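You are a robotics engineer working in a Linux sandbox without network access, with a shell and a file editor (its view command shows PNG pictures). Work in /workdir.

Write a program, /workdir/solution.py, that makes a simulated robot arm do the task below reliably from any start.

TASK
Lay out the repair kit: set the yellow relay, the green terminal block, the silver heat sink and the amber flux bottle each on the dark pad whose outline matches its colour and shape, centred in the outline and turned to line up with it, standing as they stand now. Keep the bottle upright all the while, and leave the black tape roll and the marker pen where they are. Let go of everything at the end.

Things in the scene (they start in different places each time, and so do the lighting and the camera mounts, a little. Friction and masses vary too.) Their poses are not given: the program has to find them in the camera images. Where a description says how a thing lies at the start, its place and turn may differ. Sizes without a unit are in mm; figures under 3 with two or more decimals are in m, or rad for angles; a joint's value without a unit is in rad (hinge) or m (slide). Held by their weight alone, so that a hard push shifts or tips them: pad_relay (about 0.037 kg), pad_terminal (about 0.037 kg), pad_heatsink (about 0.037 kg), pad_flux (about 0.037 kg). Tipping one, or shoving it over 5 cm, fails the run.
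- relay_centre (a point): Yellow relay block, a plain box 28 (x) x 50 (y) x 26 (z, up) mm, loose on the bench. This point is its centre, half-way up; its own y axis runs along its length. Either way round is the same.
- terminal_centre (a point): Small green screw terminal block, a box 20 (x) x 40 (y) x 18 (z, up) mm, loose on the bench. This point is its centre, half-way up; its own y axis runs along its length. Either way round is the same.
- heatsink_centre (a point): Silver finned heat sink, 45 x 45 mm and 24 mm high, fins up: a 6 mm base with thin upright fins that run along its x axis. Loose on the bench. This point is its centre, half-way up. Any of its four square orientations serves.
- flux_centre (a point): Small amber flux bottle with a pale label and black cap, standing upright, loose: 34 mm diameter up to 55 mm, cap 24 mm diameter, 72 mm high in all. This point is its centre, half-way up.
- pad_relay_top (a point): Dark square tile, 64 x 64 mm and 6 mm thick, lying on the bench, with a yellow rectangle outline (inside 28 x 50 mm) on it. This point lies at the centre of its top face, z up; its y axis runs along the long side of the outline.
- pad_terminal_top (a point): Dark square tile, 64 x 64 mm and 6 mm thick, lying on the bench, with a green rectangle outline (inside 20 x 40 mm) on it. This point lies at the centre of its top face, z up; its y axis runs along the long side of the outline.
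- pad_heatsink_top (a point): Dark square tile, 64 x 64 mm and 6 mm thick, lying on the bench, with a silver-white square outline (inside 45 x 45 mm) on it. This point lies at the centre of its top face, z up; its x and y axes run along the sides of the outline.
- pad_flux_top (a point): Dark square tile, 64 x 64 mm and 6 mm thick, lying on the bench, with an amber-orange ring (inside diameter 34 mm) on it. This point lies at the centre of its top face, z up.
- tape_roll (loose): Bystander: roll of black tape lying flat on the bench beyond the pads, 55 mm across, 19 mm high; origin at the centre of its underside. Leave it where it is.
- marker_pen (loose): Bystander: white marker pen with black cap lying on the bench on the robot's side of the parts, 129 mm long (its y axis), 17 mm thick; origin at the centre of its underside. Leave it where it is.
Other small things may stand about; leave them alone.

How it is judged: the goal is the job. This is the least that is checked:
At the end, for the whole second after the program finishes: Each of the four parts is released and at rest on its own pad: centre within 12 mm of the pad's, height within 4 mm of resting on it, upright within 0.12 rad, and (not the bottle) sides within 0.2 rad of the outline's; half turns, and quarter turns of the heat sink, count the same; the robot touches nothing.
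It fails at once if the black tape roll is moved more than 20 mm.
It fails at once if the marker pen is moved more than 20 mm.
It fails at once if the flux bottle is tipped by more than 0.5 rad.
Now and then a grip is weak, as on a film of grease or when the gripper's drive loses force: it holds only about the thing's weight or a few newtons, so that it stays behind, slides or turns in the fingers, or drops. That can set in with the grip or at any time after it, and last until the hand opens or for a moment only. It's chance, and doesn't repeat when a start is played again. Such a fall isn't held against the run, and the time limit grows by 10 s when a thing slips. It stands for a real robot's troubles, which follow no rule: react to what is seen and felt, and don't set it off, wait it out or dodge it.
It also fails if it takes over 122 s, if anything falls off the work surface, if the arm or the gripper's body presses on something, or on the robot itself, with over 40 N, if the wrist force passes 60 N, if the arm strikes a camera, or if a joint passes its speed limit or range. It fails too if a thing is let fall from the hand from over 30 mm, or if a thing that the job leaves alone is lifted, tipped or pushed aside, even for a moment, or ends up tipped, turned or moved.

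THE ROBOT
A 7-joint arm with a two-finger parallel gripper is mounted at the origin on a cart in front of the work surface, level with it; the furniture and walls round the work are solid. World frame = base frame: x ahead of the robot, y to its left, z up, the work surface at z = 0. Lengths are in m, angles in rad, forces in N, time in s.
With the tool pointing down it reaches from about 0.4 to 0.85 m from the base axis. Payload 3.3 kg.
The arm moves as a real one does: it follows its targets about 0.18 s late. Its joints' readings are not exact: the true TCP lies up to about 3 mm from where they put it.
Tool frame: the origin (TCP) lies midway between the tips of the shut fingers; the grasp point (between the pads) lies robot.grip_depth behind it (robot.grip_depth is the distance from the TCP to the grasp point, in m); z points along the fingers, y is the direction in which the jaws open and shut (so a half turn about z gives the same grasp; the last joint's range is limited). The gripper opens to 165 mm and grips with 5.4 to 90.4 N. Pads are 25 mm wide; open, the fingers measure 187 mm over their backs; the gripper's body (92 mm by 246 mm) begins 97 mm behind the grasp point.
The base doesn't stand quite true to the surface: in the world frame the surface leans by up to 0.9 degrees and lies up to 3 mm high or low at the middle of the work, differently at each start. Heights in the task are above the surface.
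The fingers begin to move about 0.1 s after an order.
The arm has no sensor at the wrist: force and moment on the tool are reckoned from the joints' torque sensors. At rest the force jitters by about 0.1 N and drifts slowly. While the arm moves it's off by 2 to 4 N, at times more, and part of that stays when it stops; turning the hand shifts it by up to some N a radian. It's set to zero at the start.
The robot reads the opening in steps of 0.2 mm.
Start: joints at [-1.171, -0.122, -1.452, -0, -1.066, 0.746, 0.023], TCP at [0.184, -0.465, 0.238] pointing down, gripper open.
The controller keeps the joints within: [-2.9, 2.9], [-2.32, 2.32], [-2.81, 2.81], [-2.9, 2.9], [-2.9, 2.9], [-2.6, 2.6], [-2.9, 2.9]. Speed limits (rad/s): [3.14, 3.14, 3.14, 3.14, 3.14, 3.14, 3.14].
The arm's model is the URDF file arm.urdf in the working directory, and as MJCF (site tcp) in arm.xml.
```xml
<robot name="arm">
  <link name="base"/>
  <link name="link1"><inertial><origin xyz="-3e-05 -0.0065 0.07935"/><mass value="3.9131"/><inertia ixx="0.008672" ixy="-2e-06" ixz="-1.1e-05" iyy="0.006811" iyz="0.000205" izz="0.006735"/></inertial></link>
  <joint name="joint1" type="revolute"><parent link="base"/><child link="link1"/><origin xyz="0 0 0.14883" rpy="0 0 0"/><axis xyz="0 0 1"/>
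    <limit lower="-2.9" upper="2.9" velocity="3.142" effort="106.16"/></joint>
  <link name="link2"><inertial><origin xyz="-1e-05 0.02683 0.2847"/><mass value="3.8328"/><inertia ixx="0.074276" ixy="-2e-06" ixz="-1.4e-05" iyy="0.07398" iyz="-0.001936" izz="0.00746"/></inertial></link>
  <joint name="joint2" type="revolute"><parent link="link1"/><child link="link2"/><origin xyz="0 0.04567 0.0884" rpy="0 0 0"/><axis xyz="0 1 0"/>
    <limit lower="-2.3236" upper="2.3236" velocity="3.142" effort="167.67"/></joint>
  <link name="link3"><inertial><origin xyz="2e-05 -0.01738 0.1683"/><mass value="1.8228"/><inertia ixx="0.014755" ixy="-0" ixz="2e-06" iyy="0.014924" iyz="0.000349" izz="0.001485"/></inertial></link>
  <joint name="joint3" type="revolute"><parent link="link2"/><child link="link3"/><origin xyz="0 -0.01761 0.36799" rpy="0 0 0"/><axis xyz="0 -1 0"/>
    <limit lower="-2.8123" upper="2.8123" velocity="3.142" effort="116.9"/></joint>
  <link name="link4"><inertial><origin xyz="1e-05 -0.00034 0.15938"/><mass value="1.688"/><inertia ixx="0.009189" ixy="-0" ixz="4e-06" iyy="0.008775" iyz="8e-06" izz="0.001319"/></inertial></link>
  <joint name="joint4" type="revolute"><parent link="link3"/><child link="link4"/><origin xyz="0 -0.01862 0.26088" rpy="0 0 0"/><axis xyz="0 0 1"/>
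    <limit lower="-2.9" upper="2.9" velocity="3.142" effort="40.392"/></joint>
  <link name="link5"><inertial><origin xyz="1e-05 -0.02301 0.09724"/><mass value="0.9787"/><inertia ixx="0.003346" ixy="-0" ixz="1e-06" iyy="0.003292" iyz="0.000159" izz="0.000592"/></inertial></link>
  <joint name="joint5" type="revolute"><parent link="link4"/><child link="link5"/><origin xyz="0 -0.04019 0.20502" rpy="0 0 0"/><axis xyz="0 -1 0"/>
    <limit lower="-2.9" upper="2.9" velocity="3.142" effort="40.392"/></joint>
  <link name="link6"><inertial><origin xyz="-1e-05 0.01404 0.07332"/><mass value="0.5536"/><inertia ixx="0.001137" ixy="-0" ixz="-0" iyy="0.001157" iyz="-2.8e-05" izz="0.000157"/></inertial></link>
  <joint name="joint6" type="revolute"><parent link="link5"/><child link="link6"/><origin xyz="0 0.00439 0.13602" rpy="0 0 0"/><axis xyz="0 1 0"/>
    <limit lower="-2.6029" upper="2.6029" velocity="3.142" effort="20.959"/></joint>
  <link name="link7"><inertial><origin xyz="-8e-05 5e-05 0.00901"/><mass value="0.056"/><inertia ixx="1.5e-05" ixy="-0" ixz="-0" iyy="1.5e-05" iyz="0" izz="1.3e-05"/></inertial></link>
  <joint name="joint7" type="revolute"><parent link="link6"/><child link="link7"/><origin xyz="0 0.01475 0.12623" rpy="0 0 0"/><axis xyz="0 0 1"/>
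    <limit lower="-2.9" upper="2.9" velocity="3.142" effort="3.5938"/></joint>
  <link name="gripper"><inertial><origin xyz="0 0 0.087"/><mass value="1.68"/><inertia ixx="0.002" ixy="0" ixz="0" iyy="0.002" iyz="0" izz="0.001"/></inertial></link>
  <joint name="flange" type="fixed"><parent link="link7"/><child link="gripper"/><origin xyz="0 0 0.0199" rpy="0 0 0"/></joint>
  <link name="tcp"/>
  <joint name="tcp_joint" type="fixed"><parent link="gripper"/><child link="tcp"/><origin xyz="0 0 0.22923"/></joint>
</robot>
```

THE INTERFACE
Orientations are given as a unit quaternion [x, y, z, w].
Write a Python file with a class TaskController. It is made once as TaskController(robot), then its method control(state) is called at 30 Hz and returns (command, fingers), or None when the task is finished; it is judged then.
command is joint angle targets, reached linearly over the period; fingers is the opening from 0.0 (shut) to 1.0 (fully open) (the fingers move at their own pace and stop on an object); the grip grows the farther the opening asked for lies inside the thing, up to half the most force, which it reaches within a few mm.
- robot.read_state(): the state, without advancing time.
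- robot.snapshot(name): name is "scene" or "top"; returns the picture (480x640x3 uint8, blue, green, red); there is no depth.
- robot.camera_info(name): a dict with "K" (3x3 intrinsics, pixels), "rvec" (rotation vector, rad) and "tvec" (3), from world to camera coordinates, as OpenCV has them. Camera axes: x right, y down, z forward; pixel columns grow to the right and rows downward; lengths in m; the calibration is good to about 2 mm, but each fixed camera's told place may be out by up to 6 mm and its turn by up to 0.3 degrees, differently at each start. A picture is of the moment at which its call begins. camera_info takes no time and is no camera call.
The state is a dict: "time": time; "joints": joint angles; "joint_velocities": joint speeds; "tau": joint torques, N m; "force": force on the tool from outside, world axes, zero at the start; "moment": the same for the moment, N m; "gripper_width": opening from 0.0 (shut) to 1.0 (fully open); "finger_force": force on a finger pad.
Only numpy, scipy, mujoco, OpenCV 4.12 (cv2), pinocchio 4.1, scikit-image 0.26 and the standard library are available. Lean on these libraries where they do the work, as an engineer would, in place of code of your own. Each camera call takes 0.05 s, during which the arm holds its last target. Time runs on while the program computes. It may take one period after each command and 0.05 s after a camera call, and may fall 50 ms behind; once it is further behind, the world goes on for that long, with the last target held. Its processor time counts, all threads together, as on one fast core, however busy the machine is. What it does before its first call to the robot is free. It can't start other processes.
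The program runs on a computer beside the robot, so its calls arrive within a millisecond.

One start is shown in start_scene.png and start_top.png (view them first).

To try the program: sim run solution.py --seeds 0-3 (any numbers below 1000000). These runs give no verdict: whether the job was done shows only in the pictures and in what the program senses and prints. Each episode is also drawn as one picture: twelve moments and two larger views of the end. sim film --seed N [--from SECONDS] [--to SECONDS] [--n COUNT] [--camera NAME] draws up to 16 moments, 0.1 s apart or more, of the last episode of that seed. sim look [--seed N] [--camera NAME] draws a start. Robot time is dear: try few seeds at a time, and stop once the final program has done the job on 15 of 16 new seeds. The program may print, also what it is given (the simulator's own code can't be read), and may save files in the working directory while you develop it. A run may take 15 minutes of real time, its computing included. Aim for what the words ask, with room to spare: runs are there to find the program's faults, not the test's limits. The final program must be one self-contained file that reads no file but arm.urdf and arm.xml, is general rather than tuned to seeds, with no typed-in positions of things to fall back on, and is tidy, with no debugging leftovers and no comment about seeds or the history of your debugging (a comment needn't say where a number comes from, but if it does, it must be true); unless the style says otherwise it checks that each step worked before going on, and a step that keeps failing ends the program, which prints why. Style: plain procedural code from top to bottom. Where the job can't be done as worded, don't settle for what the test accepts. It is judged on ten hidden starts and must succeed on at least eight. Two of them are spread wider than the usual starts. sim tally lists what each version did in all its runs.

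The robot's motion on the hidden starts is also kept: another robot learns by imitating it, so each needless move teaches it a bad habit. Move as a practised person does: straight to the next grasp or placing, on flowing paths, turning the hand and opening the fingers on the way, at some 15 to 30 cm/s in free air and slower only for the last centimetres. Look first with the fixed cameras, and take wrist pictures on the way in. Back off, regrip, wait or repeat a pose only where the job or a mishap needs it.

View /workdir/start_scene.png

View /workdir/start_top.png

```bash
cd /workdir; ls -la; cat arm.xml; sim --help; nproc; python3 -V
```

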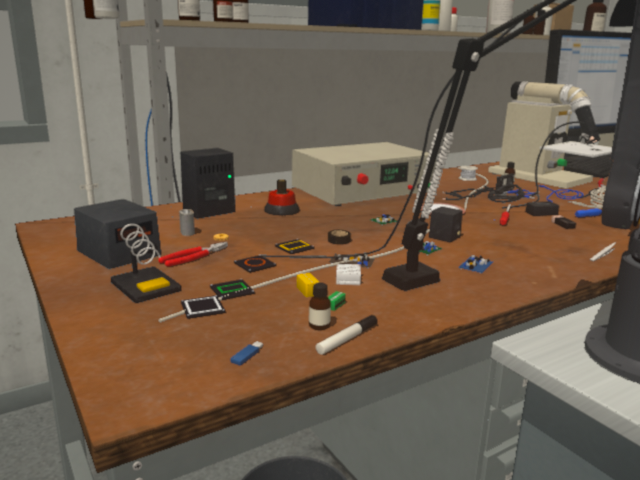

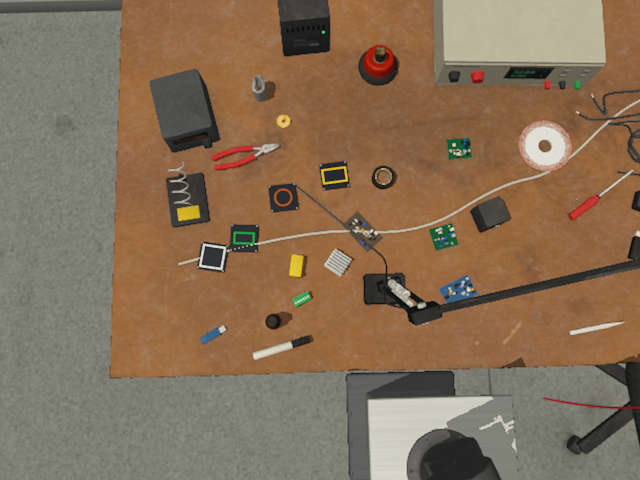

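```text
total 736
drwxr-xr-x  3 agent agent   4096 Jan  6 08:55 .
drwxr-xr-x 23 root  root    4096 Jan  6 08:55 ..
-rw-r--r--  1 agent agent   3474 Jan  1  1970 arm.urdf
-rw-r--r--  1 agent agent   2413 Jan  1  1970 arm.xml
drwxr-xr-x  2 agent agent   4096 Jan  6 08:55 pics
-rw-r--r--  1 agent agent 340129 Jan  1  1970 start_scene.png
-rw-r--r--  1 agent agent 386881 Jan  1  1970 start_top.png
<mujoco model="arm">
  <compiler angle="radian" eulerseq="XYZ"/>
  <worldbody>
    <body name="link1" pos="0 0 0.14883" euler="0 0 0">
      <joint name="joint1" axis="0 0 1" range="-2.9 2.9" armature="0.672"/>
      <inertial pos="-3e-05 -0.0065 0.07935" mass="3.9131" fullinertia="0.008672 0.006811 0.006735 -2e-06 -1.1e-05 0.000205"/>
      <body name="link2" pos="0 0.04567 0.0884" euler="0 0 0">
        <joint name="joint2" axis="0 1 0" range="-2.3236 2.3236" armature="1.05"/>
        <inertial pos="-1e-05 0.02683 0.2847" mass="3.8328" fullinertia="0.074276 0.07398 0.00746 -2e-06 -1.4e-05 -0.001936"/>
        <body name="link3" pos="0 -0.01761 0.36799" euler="0 0 0">
          <joint name="joint3" axis="0 -1 0" range="-2.8123 2.8123" armature="0.514"/>
          <inertial pos="2e-05 -0.01738 0.1683" mass="1.8228" fullinertia="0.014755 0.014924 0.001485 -0 2e-06 0.000349"/>
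          <body name="link4" pos="0 -0.01862 0.26088" euler="0 0 0">
            <joint name="joint4" axis="0 0 1" range="-2.9 2.9" armature="0.079"/>
            <inertial pos="1e-05 -0.00034 0.15938" mass="1.688" fullinertia="0.009189 0.008775 0.001319 -0 4e-06 8e-06"/>
            <body name="link5" pos="0 -0.04019 0.20502" euler="0 0 0">
              <joint name="joint5" axis="0 -1 0" range="-2.9 2.9" armature="0.0869"/>
              <inertial pos="1e-05 -0.02301 0.09724" mass="0.9787" fullinertia="0.003346 0.003292 0.000592 -0 1e-06 0.000159"/>
              <body name="link6" pos="0 0.00439 0.13602" euler="0 0 0">
                <joint name="joint6" axis="0 1 0" range="-2.6029 2.6029" armature="0.0418"/>
                <inertial pos="-1e-05 0.01404 0.07332" mass="0.5536" fullinertia="0.001137 0.001157 0.000157 -0 -0 -2.8e-05"/>
                <body name="link7" pos="0 0.01475 0.12623" euler="0 0 0">
                  <joint name="joint7" axis="0 0 1" range="-2.9 2.9" armature="0.0065"/>
                  <inertial pos="-8e-05 5e-05 0.00901" mass="0.056" fullinertia="1.5e-05 1.5e-05 1.3e-05 -0 -0 0"/>
                  <body name="gripper" pos="0 0 0.0199" euler="0 0 0">
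                    <inertial pos="0 0 0.087" mass="1.68" diaginertia="0.002 0.002 0.001"/>
                    <site name="tcp" pos="0 0 0.22923"/>
                  </body>
                </body>
              </body>
            </body>
          </body>
        </body>
      </body>
    </body>
  </worldbody>
</mujoco>usage: sim [-h] {run,look,film,tally} ...

positional arguments:
  {run,look,film,tally}

options:
  -h, --help            show this help message and exit
4
Python 3.13.15
```

```bash
cd /workdir; sim run --help; sim look --help; sim film --help; ls pics; for s in 1 2 3; do sim look --seed $s; done; ls pics
```

```text
usage: sim run [-h] [--seeds SEEDS] [--film] program

positional arguments:
  program

options:
  -h, --help     show this help message and exit
  --seeds SEEDS
  --film
usage: sim look [-h] [--seed SEED] [--camera CAMERA]

options:
  -h, --help       show this help message and exit
  --seed SEED
  --camera CAMERA
usage: sim film [-h] [--seed SEED] [--from START] [--to STOP] [--n N]
                [--camera CAMERA]

options:
  -h, --help       show this help message and exit
  --seed SEED
  --from START
  --to STOP
  --n N
  --camera CAMERA
picture: /workdir/pics/look_1.png
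picture: /workdir/pics/look_2.png
picture: /workdir/pics/look_3.png
look_1.png
look_2.png
look_3.png
```

View /workdir/pics/look_1.png

View /workdir/pics/look_2.png

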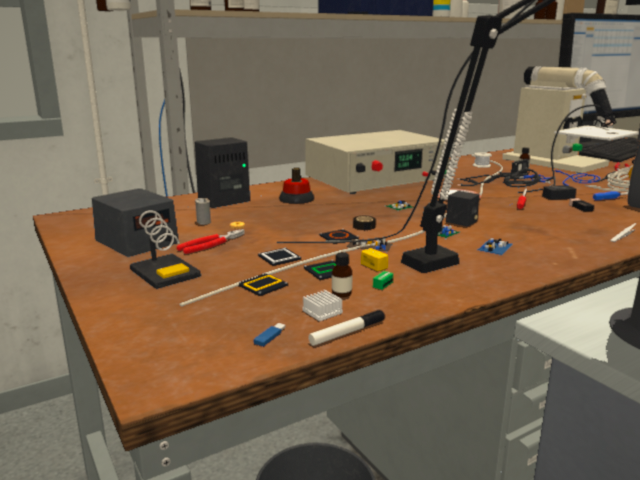

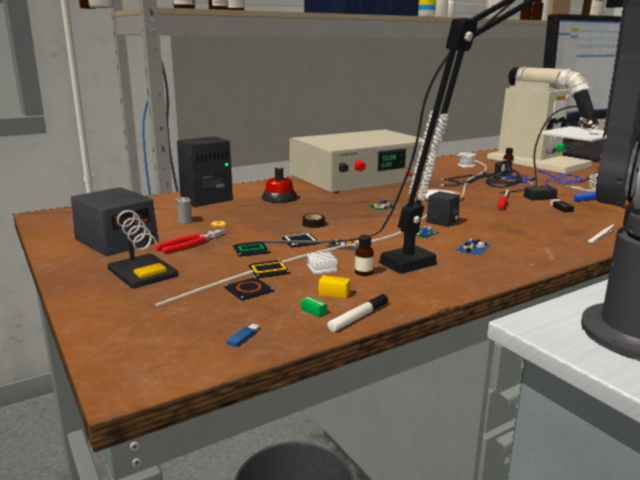

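```bash
cd /workdir; mkdir -p data; cat > probe.py <<'E'
import numpy as np, cv2, pickle, glob
class TaskController:
    def __init__(s, robot):
        n=len(glob.glob('data/*.pkl'))
        d={c:(robot.snapshot(c),robot.camera_info(c)) for c in ('scene','top')}
        d['state']=robot.read_state(); d['gd']=robot.grip_depth
        import hashlib
        h=hashlib.md5(d['top'][0].tobytes()).hexdigest()[:6]
        pickle.dump(d,open(f'data/{h}.pkl','wb'))
        print(h,d['gd'],d['state'],d['top'][1],d['scene'][1], [a for a in dir(robot) if not a.startswith('_')])
    def control(s,state): return None
E
time sim run probe.py --seeds 0-3; ls data pics; sim tally
```

```text
seed 0: ran (1.4 s)
  peaks (forces smoothed over 0.04 s; joint_speed as a share of its limit): {'wrist_N': 0.06, 'joint_speed': 0.0}
  printed:
    b7d459 0.0115 {'time': 0.1, 'joints': array([-1.16904772e+00, -1.20138697e-01, -1.45447218e+00,  4.06590828e-05,
           -1.06709078e+00,  7.48331347e-01,  2.28172492e-02]), 'joint_velocities': array([ 0.00050244,  0.00014534, -0.00022754,  0.00013876,  0.00027744,
           -0.00045903, -0.00015962]), 'tau': array([-3.16551058e-02, -2.20212839e+01,  2.64698298e+01, -1.75189184e+00,
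            2.44325769e+00,  2.70974444e-02, -2.82031999e-03]), 'force': array([ 0.18920643, -0.20118857,  0.03382193]), 'moment': array([-0.01744626, -0.03342942,  0.0023627 ]), 'finger_force': 0.0, 'gripper_width': 1.0000121036068748} {'K': array([[601.92849979,   0.        , 321.98332808],
           [  0.        , 601.92849979, 238.03131191],
           [  0.        ,   0.        ,   1.        ]]), 'rvec': array([ 2.12647262, -2.12212343,  0.18517357]), 'tvec': array([0.2755887 , 0.52900957, 1.30176736])} {'K': array([[559.63019153,   0.        , 318.09813165],
           [  0.        , 559.63019153, 232.91840909],
           [  0.        ,   0.        ,   1.        ]]), 'rvec': array([ 1.01211261, -1.92600565,  1.34421135]), 'tvec': array([0.47559342, 0.12595347, 0.82043478])} ['MotionError', 'camera_info', 'grip_depth', 'read_state', 'snapshot']
seed 1: ran (1.4 s)
  peaks (forces smoothed over 0.04 s; joint_speed as a share of its limit): {'wrist_N': 0.07, 'joint_speed': 0.0}
  printed:
    5107e4 0.0115 {'time': 0.1, 'joints': array([-1.17070993e+00, -1.20146690e-01, -1.45447742e+00,  4.84088604e-05,
           -1.06707504e+00,  7.48235740e-01,  2.43771691e-02]), 'joint_velocities': array([ 6.98813836e-04,  8.45903464e-04, -4.04898788e-04,  3.17251954e-04,
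            1.44510246e-04, -5.88545827e-05, -2.22392559e-04]), 'tau': array([ 2.07109586e+00, -2.21730645e+01,  2.65624697e+01, -1.54826379e+00,
            2.50830942e+00,  1.30915352e-02,  1.71858083e-02]), 'force': array([ 0.15953122, -0.05948955, -0.03205417]), 'moment': array([ 0.0027169 ,  0.00080389, -0.00226228]), 'finger_force': 0.0, 'gripper_width': 1.0000121036068748} {'K': array([[601.92849979,   0.        , 321.98332808],
           [  0.        , 601.92849979, 238.03131191],
           [  0.        ,   0.        ,   1.        ]]), 'rvec': array([ 2.12926479, -2.16947303,  0.16138822]), 'tvec': array([0.26937404, 0.49183988, 1.3167139 ])} {'K': array([[559.63019153,   0.        , 318.09813165],
           [  0.        , 559.63019153, 232.91840909],
           [  0.        ,   0.        ,   1.        ]]), 'rvec': array([ 1.07365539, -1.90656761,  1.34771492]), 'tvec': array([0.51498674, 0.1482683 , 0.80801301])} ['MotionError', 'camera_info', 'grip_depth', 'read_state', 'snapshot']
seed 2: ran (1.4 s)
  peaks (forces smoothed over 0.04 s; joint_speed as a share of its limit): {'wrist_N': 0.08, 'joint_speed': 0.0}
  printed:
    6b76b4 0.0115 {'time': 0.1, 'joints': array([-1.16905354, -0.12014037, -1.45447089,  0.00177615, -1.06710088,
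            0.74834388,  0.02158499]), 'joint_velocities': array([-0.00016557,  0.00036244,  0.00042423, -0.00054414, -0.00071075,
            0.00108865, -0.00079345]), 'tau': array([-1.29778602e-02, -2.21944487e+01,  2.66512084e+01, -1.15968255e+00,
            2.57190300e+00, -4.70208571e-03, -2.00578400e-02]), 'force': array([-0.08703297, -0.2154618 , -0.48026504]), 'moment': array([-0.00055682,  0.01202616, -0.01317827]), 'finger_force': 0.0, 'gripper_width': 1.0000121036068748} {'K': array([[601.92849979,   0.        , 321.98332808],
           [  0.        , 601.92849979, 238.03131191],
           [  0.        ,   0.        ,   1.        ]]), 'rvec': array([ 2.08820852, -2.15320802,  0.17288028]), 'tvec': array([0.28007366, 0.50379971, 1.32413031])} {'K': array([[559.63019153,   0.        , 318.09813165],
           [  0.        , 559.63019153, 232.91840909],
           [  0.        ,   0.        ,   1.        ]]), 'rvec': array([ 1.05503914, -1.91428082,  1.34621343]), 'tvec': array([0.47768813, 0.13742325, 0.82073987])} ['MotionError', 'camera_info', 'grip_depth', 'read_state', 'snapshot']
seed 3: ran (1.4 s)
  peaks (forces smoothed over 0.04 s; joint_speed as a share of its limit): {'wrist_N': 0.05, 'joint_speed': 0.0}
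  printed:
    c78eec 0.0115 {'time': 0.1, 'joints': array([-1.16900577e+00, -1.20123758e-01, -1.45449154e+00,  2.95026807e-05,
           -1.06709532e+00,  7.44667220e-01,  2.16420318e-02]), 'joint_velocities': array([-1.35457483e-04,  2.37375067e-04,  4.13735516e-04,  4.08147591e-04,
           -1.44346653e-05, -6.86905386e-04, -1.16641289e-04]), 'tau': array([-2.86455451e-01, -2.23865313e+01,  2.65673076e+01, -1.70795022e+00,
            2.51755509e+00,  6.98803911e-02, -1.87253172e-02]), 'force': array([-0.33006769, -0.0220845 , -0.06737222]), 'moment': array([0.00102092, 0.01572666, 0.00843807]), 'finger_force': 0.0, 'gripper_width': 1.0000121036068748} {'K': array([[601.92849979,   0.        , 321.98332808],
           [  0.        , 601.92849979, 238.03131191],
           [  0.        ,   0.        ,   1.        ]]), 'rvec': array([ 2.11062718, -2.13837842,  0.18122539]), 'tvec': array([0.27080264, 0.50490329, 1.31659132])} {'K': array([[559.63019153,   0.        , 318.09813165],
           [  0.        , 559.63019153, 232.91840909],
           [  0.        ,   0.        ,   1.        ]]), 'rvec': array([ 1.07693542, -1.87854913,  1.37106111]), 'tvec': array([0.4973351 , 0.15727642, 0.81152889])} ['MotionError', 'camera_info', 'grip_depth', 'read_state', 'snapshot']
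4 run
data:
5107e4.pkl
6b76b4.pkl
b7d459.pkl
c78eec.pkl

pics:
look_1.png
look_2.png
look_3.png
version 1, probe.py: 4 runs, on seeds 0-3; peak wrist force 0 N, highest fall 0 mm, largest shift of a thing to be left alone 0 mm
The program as it stands hasn't run.

real	0m3.948s
user	0m0.026s
sys	0m0.000s
```

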